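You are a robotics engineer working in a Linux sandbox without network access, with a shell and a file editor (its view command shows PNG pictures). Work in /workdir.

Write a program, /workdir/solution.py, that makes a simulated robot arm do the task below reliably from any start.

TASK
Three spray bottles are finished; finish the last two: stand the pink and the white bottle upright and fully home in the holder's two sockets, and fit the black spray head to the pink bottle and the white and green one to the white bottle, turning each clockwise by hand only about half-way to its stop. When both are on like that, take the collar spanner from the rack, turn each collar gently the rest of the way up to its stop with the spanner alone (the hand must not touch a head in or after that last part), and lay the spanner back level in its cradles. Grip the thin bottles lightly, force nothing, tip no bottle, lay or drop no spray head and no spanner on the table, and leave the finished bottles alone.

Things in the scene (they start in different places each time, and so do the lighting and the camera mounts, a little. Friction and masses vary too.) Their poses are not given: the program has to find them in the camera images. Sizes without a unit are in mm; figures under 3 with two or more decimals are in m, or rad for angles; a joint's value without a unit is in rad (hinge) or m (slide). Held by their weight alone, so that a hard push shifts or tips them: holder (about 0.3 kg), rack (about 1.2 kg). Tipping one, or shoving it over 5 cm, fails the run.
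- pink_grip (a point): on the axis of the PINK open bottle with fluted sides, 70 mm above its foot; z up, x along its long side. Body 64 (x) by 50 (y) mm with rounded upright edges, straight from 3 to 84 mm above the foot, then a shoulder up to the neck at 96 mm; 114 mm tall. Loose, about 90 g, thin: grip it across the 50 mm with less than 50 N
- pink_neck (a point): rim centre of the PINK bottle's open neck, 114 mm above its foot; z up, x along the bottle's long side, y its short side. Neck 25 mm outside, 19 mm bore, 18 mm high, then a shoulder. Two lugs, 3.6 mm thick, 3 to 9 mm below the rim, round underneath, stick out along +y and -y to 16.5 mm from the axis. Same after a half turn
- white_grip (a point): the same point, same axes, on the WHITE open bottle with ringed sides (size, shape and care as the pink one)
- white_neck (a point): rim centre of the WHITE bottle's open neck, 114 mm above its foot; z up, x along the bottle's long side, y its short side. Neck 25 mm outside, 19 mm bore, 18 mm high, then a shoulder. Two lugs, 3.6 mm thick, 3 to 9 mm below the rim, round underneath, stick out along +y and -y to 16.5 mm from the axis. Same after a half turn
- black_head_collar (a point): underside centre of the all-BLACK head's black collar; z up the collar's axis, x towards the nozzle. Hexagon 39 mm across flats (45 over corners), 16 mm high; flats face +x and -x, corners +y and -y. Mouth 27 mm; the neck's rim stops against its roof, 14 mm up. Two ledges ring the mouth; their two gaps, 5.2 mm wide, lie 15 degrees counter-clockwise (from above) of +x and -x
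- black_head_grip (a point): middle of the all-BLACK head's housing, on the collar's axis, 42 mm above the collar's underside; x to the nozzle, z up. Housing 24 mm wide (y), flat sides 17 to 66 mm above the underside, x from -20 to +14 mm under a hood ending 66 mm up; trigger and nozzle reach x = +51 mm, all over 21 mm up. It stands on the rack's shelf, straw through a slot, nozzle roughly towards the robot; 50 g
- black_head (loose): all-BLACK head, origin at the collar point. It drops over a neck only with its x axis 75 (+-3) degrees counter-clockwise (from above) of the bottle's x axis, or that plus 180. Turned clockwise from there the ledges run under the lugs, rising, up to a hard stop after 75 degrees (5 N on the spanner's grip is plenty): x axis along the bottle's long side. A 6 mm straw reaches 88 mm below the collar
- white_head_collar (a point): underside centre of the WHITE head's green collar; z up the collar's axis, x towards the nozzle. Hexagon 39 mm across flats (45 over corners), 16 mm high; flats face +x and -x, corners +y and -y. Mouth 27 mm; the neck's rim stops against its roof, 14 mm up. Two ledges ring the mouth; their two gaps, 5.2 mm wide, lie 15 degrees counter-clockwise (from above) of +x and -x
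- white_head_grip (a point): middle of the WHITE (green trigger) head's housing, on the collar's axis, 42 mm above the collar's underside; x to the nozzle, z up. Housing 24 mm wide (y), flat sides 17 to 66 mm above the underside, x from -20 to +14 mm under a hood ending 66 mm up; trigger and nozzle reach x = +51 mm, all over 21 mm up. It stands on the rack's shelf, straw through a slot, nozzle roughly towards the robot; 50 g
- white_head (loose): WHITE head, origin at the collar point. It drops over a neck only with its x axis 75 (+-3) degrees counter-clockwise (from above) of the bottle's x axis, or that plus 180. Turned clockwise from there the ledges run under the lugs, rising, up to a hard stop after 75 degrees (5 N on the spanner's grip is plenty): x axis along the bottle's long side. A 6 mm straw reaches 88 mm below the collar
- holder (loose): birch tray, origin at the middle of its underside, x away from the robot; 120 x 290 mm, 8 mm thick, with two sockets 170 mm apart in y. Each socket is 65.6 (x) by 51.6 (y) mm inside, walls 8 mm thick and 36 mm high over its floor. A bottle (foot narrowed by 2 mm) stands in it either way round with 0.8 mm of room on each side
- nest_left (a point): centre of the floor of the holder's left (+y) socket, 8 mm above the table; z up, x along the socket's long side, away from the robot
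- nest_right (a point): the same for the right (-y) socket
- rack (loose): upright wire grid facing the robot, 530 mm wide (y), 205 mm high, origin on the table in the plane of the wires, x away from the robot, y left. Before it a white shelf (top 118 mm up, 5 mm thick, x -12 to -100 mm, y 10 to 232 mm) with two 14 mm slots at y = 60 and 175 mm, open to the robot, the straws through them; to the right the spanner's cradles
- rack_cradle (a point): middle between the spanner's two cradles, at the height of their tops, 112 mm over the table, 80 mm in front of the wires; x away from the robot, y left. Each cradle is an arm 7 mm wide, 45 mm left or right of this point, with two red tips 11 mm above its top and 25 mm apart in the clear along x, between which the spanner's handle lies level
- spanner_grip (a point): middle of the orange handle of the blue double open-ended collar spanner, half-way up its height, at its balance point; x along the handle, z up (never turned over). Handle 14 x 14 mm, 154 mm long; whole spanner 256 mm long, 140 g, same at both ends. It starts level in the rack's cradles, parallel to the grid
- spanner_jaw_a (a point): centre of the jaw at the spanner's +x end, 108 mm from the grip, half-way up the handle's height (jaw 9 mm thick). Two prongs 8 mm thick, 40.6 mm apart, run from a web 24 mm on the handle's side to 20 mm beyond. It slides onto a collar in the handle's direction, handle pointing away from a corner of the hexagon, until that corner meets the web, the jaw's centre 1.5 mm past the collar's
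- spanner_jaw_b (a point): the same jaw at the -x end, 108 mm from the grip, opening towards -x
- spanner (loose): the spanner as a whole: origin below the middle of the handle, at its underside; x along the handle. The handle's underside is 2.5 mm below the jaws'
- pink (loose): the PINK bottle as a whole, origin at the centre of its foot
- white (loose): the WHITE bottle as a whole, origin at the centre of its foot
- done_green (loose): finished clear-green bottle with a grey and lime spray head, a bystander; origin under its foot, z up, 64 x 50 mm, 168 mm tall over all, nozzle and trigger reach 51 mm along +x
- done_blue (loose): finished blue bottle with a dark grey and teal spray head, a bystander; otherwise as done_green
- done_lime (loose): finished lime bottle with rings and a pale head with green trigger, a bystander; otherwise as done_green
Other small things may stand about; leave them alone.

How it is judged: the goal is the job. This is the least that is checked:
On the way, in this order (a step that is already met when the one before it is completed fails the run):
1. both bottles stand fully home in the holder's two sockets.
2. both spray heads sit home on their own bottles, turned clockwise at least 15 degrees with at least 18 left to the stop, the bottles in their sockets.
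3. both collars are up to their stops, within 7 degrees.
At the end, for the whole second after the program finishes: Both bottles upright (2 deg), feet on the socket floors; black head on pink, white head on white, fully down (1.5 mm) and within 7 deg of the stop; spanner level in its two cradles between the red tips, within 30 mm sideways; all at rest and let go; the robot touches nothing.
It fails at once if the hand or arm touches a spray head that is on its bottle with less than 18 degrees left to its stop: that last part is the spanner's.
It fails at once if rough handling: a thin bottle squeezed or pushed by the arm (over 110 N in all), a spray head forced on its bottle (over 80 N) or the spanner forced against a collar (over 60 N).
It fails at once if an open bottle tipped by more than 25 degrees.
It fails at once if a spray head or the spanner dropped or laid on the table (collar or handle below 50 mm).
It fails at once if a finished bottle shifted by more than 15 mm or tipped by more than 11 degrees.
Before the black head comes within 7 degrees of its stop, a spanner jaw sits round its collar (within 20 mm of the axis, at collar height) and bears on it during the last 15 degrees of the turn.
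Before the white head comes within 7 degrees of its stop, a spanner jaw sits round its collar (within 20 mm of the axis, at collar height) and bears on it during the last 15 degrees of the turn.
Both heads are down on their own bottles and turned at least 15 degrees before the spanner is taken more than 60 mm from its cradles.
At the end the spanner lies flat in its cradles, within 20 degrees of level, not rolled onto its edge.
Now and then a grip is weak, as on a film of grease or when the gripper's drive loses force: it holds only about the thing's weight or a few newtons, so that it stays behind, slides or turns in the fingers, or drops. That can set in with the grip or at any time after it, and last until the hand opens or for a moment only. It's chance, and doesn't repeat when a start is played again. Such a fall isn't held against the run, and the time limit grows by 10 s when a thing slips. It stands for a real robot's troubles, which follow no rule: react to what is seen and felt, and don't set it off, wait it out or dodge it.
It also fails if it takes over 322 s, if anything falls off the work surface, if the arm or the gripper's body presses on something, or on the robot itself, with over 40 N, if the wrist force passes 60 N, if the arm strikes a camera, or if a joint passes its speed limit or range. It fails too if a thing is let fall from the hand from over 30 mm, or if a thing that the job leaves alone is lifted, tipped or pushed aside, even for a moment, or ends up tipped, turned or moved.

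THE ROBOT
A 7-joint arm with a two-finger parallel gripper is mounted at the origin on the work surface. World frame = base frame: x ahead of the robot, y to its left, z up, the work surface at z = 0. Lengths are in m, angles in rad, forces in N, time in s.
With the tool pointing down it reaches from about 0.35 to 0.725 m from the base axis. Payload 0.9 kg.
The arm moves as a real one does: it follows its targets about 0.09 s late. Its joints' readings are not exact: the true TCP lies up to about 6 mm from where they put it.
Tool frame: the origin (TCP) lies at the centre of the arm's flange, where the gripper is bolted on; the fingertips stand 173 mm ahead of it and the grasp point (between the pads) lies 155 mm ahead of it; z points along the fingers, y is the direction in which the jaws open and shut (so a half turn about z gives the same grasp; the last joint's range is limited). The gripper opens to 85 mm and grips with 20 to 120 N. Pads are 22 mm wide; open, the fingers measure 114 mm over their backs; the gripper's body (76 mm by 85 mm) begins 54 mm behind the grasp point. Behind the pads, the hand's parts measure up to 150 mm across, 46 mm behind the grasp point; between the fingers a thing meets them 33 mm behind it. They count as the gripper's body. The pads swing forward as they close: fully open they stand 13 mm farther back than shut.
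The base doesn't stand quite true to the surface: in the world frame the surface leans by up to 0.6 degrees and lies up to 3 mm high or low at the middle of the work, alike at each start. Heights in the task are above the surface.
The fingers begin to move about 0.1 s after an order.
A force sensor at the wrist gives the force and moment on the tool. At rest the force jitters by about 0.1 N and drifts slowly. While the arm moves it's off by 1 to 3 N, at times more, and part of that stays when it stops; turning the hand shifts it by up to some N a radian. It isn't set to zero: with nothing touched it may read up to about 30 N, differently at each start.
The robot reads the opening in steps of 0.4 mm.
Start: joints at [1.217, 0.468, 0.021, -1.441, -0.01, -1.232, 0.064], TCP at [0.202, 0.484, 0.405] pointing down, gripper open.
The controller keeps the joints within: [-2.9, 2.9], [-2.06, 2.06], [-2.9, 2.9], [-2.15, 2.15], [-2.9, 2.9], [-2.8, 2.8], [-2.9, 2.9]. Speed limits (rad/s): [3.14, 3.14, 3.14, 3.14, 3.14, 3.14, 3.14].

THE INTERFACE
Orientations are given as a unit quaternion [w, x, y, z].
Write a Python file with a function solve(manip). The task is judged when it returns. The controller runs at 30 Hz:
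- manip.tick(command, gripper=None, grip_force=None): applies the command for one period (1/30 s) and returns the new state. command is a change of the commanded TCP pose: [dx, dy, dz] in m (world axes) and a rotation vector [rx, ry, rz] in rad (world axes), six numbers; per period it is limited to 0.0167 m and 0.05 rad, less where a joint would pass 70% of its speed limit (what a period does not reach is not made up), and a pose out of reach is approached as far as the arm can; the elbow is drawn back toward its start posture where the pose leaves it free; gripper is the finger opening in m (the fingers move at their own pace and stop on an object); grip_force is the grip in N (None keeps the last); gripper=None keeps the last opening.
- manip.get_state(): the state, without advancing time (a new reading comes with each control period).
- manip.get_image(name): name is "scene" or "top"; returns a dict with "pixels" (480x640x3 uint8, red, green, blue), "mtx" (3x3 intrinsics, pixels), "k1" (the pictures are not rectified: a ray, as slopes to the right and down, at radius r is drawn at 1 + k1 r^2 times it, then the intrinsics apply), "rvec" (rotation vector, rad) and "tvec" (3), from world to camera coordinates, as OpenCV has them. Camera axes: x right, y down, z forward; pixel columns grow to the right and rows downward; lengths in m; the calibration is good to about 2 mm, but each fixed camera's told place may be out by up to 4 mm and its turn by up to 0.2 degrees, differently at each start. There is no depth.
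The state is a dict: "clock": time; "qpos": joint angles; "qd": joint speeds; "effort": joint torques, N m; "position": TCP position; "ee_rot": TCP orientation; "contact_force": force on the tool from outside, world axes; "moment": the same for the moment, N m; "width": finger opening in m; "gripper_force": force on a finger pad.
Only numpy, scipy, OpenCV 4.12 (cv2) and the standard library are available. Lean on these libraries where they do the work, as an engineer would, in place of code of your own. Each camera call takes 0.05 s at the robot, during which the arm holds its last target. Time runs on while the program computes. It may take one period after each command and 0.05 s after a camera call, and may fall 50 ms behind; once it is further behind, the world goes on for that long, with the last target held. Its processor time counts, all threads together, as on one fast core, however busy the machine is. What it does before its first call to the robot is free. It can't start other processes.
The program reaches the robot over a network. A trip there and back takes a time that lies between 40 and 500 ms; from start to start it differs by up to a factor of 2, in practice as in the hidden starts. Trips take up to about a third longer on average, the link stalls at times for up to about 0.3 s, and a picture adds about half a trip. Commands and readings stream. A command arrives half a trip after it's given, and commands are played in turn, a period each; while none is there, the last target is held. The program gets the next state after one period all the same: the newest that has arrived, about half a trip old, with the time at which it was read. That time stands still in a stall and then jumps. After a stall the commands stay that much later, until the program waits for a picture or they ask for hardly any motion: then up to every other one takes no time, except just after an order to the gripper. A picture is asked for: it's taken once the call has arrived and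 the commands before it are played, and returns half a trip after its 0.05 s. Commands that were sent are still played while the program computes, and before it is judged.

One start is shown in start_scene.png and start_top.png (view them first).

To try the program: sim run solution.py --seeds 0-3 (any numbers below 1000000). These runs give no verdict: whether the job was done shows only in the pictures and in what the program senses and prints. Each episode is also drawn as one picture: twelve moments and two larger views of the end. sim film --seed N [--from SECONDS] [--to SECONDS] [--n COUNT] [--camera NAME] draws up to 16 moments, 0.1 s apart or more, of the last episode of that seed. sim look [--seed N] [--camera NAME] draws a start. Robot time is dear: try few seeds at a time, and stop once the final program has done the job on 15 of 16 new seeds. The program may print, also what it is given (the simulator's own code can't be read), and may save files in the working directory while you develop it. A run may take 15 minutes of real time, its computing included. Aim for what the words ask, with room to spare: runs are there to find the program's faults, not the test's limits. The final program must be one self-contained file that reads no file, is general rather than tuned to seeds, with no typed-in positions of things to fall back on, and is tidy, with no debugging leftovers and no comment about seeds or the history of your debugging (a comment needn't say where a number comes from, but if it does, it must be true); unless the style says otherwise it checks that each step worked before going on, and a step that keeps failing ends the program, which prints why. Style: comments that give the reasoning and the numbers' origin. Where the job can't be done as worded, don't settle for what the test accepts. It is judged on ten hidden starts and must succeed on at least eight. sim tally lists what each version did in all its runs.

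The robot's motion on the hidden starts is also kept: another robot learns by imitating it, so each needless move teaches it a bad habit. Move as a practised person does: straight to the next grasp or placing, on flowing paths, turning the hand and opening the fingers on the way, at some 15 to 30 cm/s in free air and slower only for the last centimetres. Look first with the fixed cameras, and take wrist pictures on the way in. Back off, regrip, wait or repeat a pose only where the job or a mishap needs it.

View /workdir/start_scene.png

View /workdir/start_top.png

```bash
cd /workdir; ls -la; sim --help; sim run --help; sim film --help; sim look --help; nproc; python3 -c "import cv2, scipy, numpy; print(cv2.__version__, scipy.__version__, numpy.__version__)"; python3 -c "import matplotlib"
```

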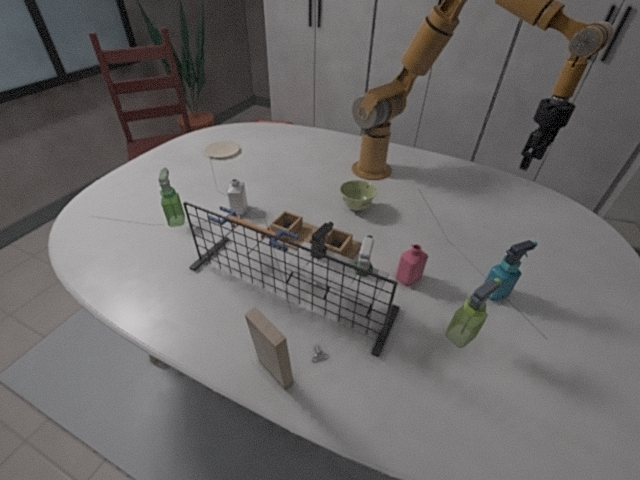

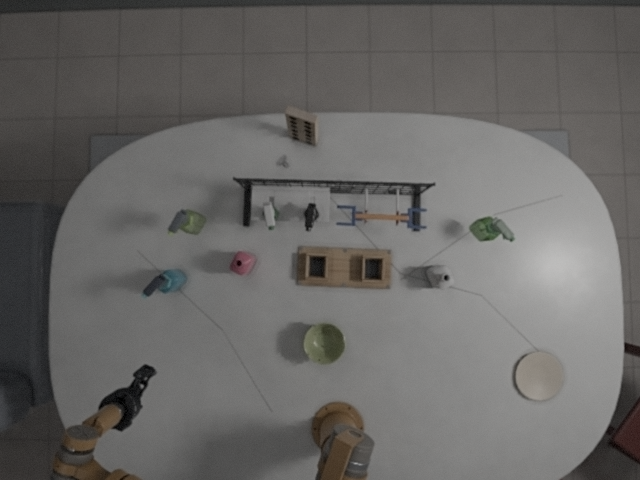

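```text
total 800
drwxr-xr-x  3 agent agent   4096 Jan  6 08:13 .
drwxr-xr-x 23 root  root    4096 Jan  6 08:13 ..
drwxr-xr-x  2 agent agent   4096 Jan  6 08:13 pics
-rw-r--r--  1 agent agent 449539 Jan  1  1970 start_scene.png
-rw-r--r--  1 agent agent 352587 Jan  1  1970 start_top.png
usage: sim [-h] {run,look,film,tally} ...

positional arguments:
  {run,look,film,tally}

options:
  -h, --help            show this help message and exit
usage: sim run [-h] [--seeds SEEDS] [--film] program

positional arguments:
  program

options:
  -h, --help     show this help message and exit
  --seeds SEEDS
  --film
usage: sim film [-h] [--seed SEED] [--from START] [--to STOP] [--n N]
                [--camera CAMERA]

options:
  -h, --help       show this help message and exit
  --seed SEED
  --from START
  --to STOP
  --n N
  --camera CAMERA
usage: sim look [-h] [--seed SEED] [--camera CAMERA]

options:
  -h, --help       show this help message and exit
  --seed SEED
  --camera CAMERA
4
4.12.0 1.16.1 2.3.5
Traceback (most recent call last):
  File "<string>", line 1, in <module>
    import matplotlib
ModuleNotFoundError: No module named 'matplotlib'
```

```bash
cd /workdir; cat > probe.py <<'E'
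import numpy as np, pickle, time, os
def solve(manip):
    s=manip.get_state(); print(s)
    out=[]
    for k in range(3):
        for n in ("top","scene"):
            im=manip.get_image(n); out.append((n,im))
            print(n, manip.get_state()['clock'])
    for n,im in out[:2]: print(n,{k:v for k,v in im.items() if k!='pixels'})
    i=0
    while os.path.exists(f'cap{i}.pkl'): i+=1
    pickle.dump(out,open(f'cap{i}.pkl','wb'))
    for k in range(10):
        s=manip.tick([0]*6); print(s['clock'],s['contact_force'],s['moment'])
E
time sim run probe.py --seeds 0-3; ls . pics; sim look --seed 1; sim tally
```

```text
seed 0: ran (4.07 s)
  peaks (forces smoothed over 0.04 s; joint_speed as a share of its limit): {'wrist_N': 0.03, 'joint_speed': 0.0}
  printed:
    {'clock': 0.0, 'qpos': array([ 1.2173752 ,  0.46902972,  0.0205971 , -1.44197931, -0.0096883 ,
           -1.23206676,  0.06444371]), 'qd': array([-0.00182797, -0.00093081, -0.00147888,  0.00618114,  0.00067613,
            0.00131712,  0.00017828]), 'effort': array([ -0.02732806, -21.16955946,  -0.84001479,  10.58613745,
            -0.48729664,   0.03052099,   0.06524431]), 'position': array([0.20232146, 0.48437227, 0.40412935]), 'ee_rot': array([ 3.48900116e-04,  8.32317692e-01,  5.54298452e-01, -6.03098426e-04]), 'contact_force': array([  3.76199695,   7.30215294, -12.23567286]), 'moment': array([ 0.17027411, -0.22144175, -0.08192212]), 'gripper_force': 0.0, 'width': 0.085417}
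    top 0.2667
    scene 0.6333
    top 1.0667
    scene 1.45
    top 1.825
    scene 2.2083
    top {'mtx': array([[413.87192749,   0.        , 321.47891219],
           [  0.        , 413.87192749, 238.6473419 ],
           [  0.        ,   0.        ,   1.        ]]), 'k1': -0.03117981608984187, 'rvec': array([ 2.17695062, -2.18882258,  0.10683542]), 'tvec': array([0.03353471, 0.60139994, 1.20734679])}
    scene {'mtx': array([[339.69640455,   0.        , 317.22690424],
           [  0.        , 339.69640455, 237.77819912],
           [  0.        ,   0.        ,   1.        ]]), 'k1': -0.010674969262360166, 'rvec': array([ 1.34346427,  2.18385988, -0.93452405]), 'tvec': array([ 0.22152346, -0.29434857,  1.35368859])}
    2.225 [  3.69406077   7.41464451 -12.17850809] [ 0.16264937 -0.21250787 -0.0703739 ]
    2.2583 [  3.83193822   7.26984586 -12.36387989] [ 0.17805511 -0.23029829 -0.07555417]
    2.2917 [  3.5976271    7.45576538 -12.4300269 ] [ 0.17888357 -0.22248542 -0.06868189]
    2.3417 [  3.86362201   7.31662636 -12.25434996] [ 0.17125251 -0.21936477 -0.07638489]
    2.375 [  3.75683832   7.19429784 -12.28083661] [ 0.16126976 -0.22250822 -0.07369689]
    2.375 [  3.75683832   7.19429784 -12.28083661] [ 0.16126976 -0.22250822 -0.07369689]
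    2.4083 [  3.87234324   7.26680843 -12.38563758] [ 0.17680816 -0.2165302  -0.07771115]
    2.4417 [  3.70649346   7.33305603 -12.26112293] [ 0.17710993 -0.21253147 -0.07171745]
    2.5083 [  3.64172733   7.3260002  -12.309812  ] [ 0.16921837 -0.22833836 -0.07138605]
    2.5333 [  3.57049649   7.28692301 -12.12181734] [ 0.17205447 -0.23029155 -0.07505845]
seed 1: ran (4.18 s)
  peaks (forces smoothed over 0.04 s; joint_speed as a share of its limit): {'wrist_N': 0.03, 'joint_speed': 0.0}
  printed:
    {'clock': 0.0, 'qpos': array([ 1.21740325,  0.46905542,  0.02055799, -1.44200722, -0.00968038,
           -1.23199258,  0.06438827]), 'qd': array([-1.56867892e-03, -2.72296900e-04,  1.90408185e-03,  7.71509694e-03,
            8.98712559e-04, -2.88072925e-05,  6.86282450e-04]), 'effort': array([-1.78097963e-02, -2.10987346e+01, -8.05966665e-01,  1.06704466e+01,
           -4.24206694e-01,  5.77227188e-02,  6.41353820e-02]), 'position': array([0.20232263, 0.48437596, 0.40410814]), 'ee_rot': array([ 3.46562095e-04,  8.32304896e-01,  5.54317680e-01, -5.92183066e-04]), 'contact_force': array([ 1.10719134, -6.91030937, -3.15375644]), 'moment': array([-0.0716388 ,  0.01890333, -0.08476619]), 'gripper_force': 0.0, 'width': 0.085417}
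    top 0.2833
    scene 0.625
    top 1.1167
    scene 1.525
    top 1.8917
    scene 2.2833
    top {'mtx': array([[413.87192749,   0.        , 321.47891219],
           [  0.        , 413.87192749, 238.6473419 ],
           [  0.        ,   0.        ,   1.        ]]), 'k1': -0.03117981608984187, 'rvec': array([ 2.15482915, -2.19794643,  0.11385574]), 'tvec': array([0.05461463, 0.59925711, 1.2254776 ])}
    scene {'mtx': array([[339.69640455,   0.        , 317.22690424],
           [  0.        , 339.69640455, 237.77819912],
           [  0.        ,   0.        ,   1.        ]]), 'k1': -0.010674969262360166, 'rvec': array([ 1.37996684,  2.12964841, -0.93384198]), 'tvec': array([ 0.18704617, -0.2980129 ,  1.33534059])}
    2.3167 [ 1.22782112 -6.71684031 -3.07173036] [-0.07961285  0.02729391 -0.08721289]
    2.35 [ 1.13252546 -6.96475522 -3.17834006] [-0.07354327  0.03219649 -0.10055793]
    2.3833 [ 1.23396509 -6.98546398 -3.23145955] [-0.07820608  0.03330987 -0.09022112]
    2.4167 [ 1.13716113 -6.89700264 -3.16382595] [-0.0804935   0.02489532 -0.09259591]
    2.45 [ 1.11513288 -6.8326654  -3.11771164] [-0.08478462  0.03000575 -0.07795503]
    2.5 [ 1.10842572 -6.93994686 -3.11674859] [-0.07801127  0.03369821 -0.10056827]
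    2.5333 [ 1.17815519 -6.75035727 -3.06180152] [-0.07414091  0.03316656 -0.09236985]
    2.575 [ 1.12146661 -6.90562661 -3.09628182] [-0.07466351  0.03389523 -0.09046631]
    2.6083 [ 1.07420217 -6.72242249 -3.17201083] [-0.07518982  0.03287559 -0.08754414]
    2.6417 [ 1.15201946 -6.78176691 -3.05778436] [-0.08068987  0.03067587 -0.0761619 ]
seed 2: ran (3.7 s)
  peaks (forces smoothed over 0.04 s; joint_speed as a share of its limit): {'wrist_N': 0.03, 'joint_speed': 0.0}
  printed:
    {'clock': 0.0, 'qpos': array([ 1.217441  ,  0.46905638,  0.02057603, -1.44198192, -0.00971089,
           -1.23197008,  0.06440696]), 'qd': array([ 0.00105052,  0.00043517,  0.00105224,  0.00488845,  0.00067982,
           -0.00093355,  0.00013817]), 'effort': array([-2.86057687e-02, -2.11637438e+01, -9.11820111e-01,  1.05853649e+01,
           -4.67893392e-01,  3.53277736e-02, -1.13640406e-02]), 'position': array([0.20230483, 0.48439536, 0.40411632]), 'ee_rot': array([ 3.40551312e-04,  8.32292414e-01,  5.54336450e-01, -5.67205549e-04]), 'contact_force': array([ -0.2806347 ,  -2.67522695, -10.486739  ]), 'moment': array([ 0.09939103,  0.14403551, -0.04085466]), 'gripper_force': 0.0, 'width': 0.085417}
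    top 0.2667
    scene 0.5833
    top 0.875
    scene 1.2167
    top 1.5333
    scene 1.8833
    top {'mtx': array([[413.87192749,   0.        , 321.47891219],
           [  0.        , 413.87192749, 238.6473419 ],
           [  0.        ,   0.        ,   1.        ]]), 'k1': -0.03117981608984187, 'rvec': array([ 2.20980405, -2.17363357,  0.13716654]), 'tvec': array([0.01983659, 0.60407482, 1.23195772])}
    scene {'mtx': array([[339.69640455,   0.        , 317.22690424],
           [  0.        , 339.69640455, 237.77819912],
           [  0.        ,   0.        ,   1.        ]]), 'k1': -0.010674969262360166, 'rvec': array([ 1.35326914,  2.17552194, -0.97275131]), 'tvec': array([ 0.24499093, -0.29770009,  1.36064548])}
    1.9167 [ -0.29586092  -2.80278804 -10.48336305] [ 0.10384543  0.13029888 -0.03423366]
    1.95 [ -0.3268369   -2.85594294 -10.47163645] [ 0.09205227  0.14169714 -0.03529804]
    1.9833 [ -0.29374307  -2.69162386 -10.34069659] [ 0.09969799  0.14441698 -0.04416571]
    2.0167 [ -0.39010409  -2.80950516 -10.44865535] [ 0.09994062  0.1484377  -0.03563913]
    2.05 [ -0.1691675   -2.76099502 -10.45527748] [ 0.10223083  0.13071233 -0.0293628 ]
    2.0833 [ -0.36219661  -2.82438257 -10.53349079] [ 0.09482926  0.14636777 -0.04742799]
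    2.1167 [ -0.24494852  -2.7397997  -10.50454039] [ 0.10870745  0.14138984 -0.03324109]
    2.1583 [ -0.19022507  -2.88427375 -10.45333423] [ 0.09729069  0.15275803 -0.0372558 ]
    2.1917 [ -0.23688246  -2.79646148 -10.37789844] [ 0.10003988  0.14460678 -0.03793752]
    2.2167 [ -0.30608069  -2.77391001 -10.44598583] [ 0.10867755  0.14674492 -0.03826994]
seed 3: ran (4.63 s)
  peaks (forces smoothed over 0.04 s; joint_speed as a share of its limit): {'wrist_N': 0.03, 'joint_speed': 0.0}
  printed:
    {'clock': 0.0, 'qpos': array([ 1.2174138 ,  0.46905134,  0.02054801, -1.44198511, -0.00964263,
           -1.23200736,  0.06441581]), 'qd': array([ 1.24958582e-04,  7.85124962e-04, -3.60305494e-04,  5.30129946e-03,
           -1.79237514e-04, -2.45361824e-03, -9.30616989e-05]), 'effort': array([  0.04329999, -21.1334991 ,  -0.8748432 ,  10.52068386,
            -0.46973471,   0.07643634,   0.07891685]), 'position': array([0.20231746, 0.48437959, 0.4041163 ]), 'ee_rot': array([ 3.30841275e-04,  8.32315612e-01,  5.54301593e-01, -5.97051971e-04]), 'contact_force': array([ 3.43113723, -0.04073386,  0.26780976]), 'moment': array([-0.0012654 , -0.04854794, -0.02921872]), 'gripper_force': 0.0, 'width': 0.085417}
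    top 0.3417
    scene 0.7583
    top 1.3
    scene 1.7417
    top 2.2083
    scene 2.6833
    top {'mtx': array([[413.87192749,   0.        , 321.47891219],
           [  0.        , 413.87192749, 238.6473419 ],
           [  0.        ,   0.        ,   1.        ]]), 'k1': -0.03117981608984187, 'rvec': array([ 2.21524222, -2.16420354,  0.06516154]), 'tvec': array([0.04502327, 0.58153746, 1.24804916])}
    scene {'mtx': array([[339.69640455,   0.        , 317.22690424],
           [  0.        , 339.69640455, 237.77819912],
           [  0.        ,   0.        ,   1.        ]]), 'k1': -0.010674969262360166, 'rvec': array([ 1.36090337,  2.16720567, -0.94925999]), 'tvec': array([ 0.23294349, -0.30147903,  1.35746498])}
    2.7167 [3.2182651  0.07351712 0.26855806] [ 0.00851087 -0.0466607  -0.01496887]
    2.7417 [ 3.33748273 -0.13675042  0.11044466] [ 0.00175805 -0.0441191  -0.02161153]
    2.775 [ 3.3228448  -0.02793826  0.22784944] [-0.00865144 -0.04827378 -0.02025252]
    2.8083 [ 3.45189534 -0.01176982  0.17023813] [ 0.00372656 -0.03878352 -0.02320271]
    2.85 [ 3.37738494 -0.04521926  0.1618588 ] [-0.00108041 -0.04204308 -0.02665867]
    2.8833 [ 3.1934652  -0.18556056  0.22602294] [ 0.00083343 -0.04032692 -0.01897067]
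    2.9167 [ 3.3712224   0.06840815 -0.00722623] [ 0.00621131 -0.0428923  -0.03208531]
    2.9333 [3.47259007 0.06552348 0.20558005] [-0.00202818 -0.04103722 -0.02674538]
    2.95 [3.28045513 0.11193637 0.0939808 ] [-0.00285202 -0.03629816 -0.02496706]
    2.9833 [ 3.26416184 -0.20323354  0.25482828] [ 0.00442805 -0.04153128 -0.03172705]
seed 0 drawn, picture: /workdir/pics/film_4_0.png
seed 1 drawn, picture: /workdir/pics/film_4_1.png
seed 2 drawn, picture: /workdir/pics/film_4_2.png
seed 3 drawn, picture: /workdir/pics/film_4_3.png
4 run
.:
cap0.pkl
cap1.pkl
cap2.pkl
cap3.pkl
pics
probe.py
start_scene.png
start_top.png

pics:
film_4_0.png
film_4_1.png
film_4_2.png
film_4_3.png
picture: /workdir/pics/look_1.png
version 1, probe.py: 4 runs, on seeds 0-3; peak wrist force 0 N, highest fall 0 mm, largest shift of a thing to be left alone 3 mm
The program as it stands hasn't run.

real	0m11.079s
user	0m0.031s
sys	0m0.005s
```

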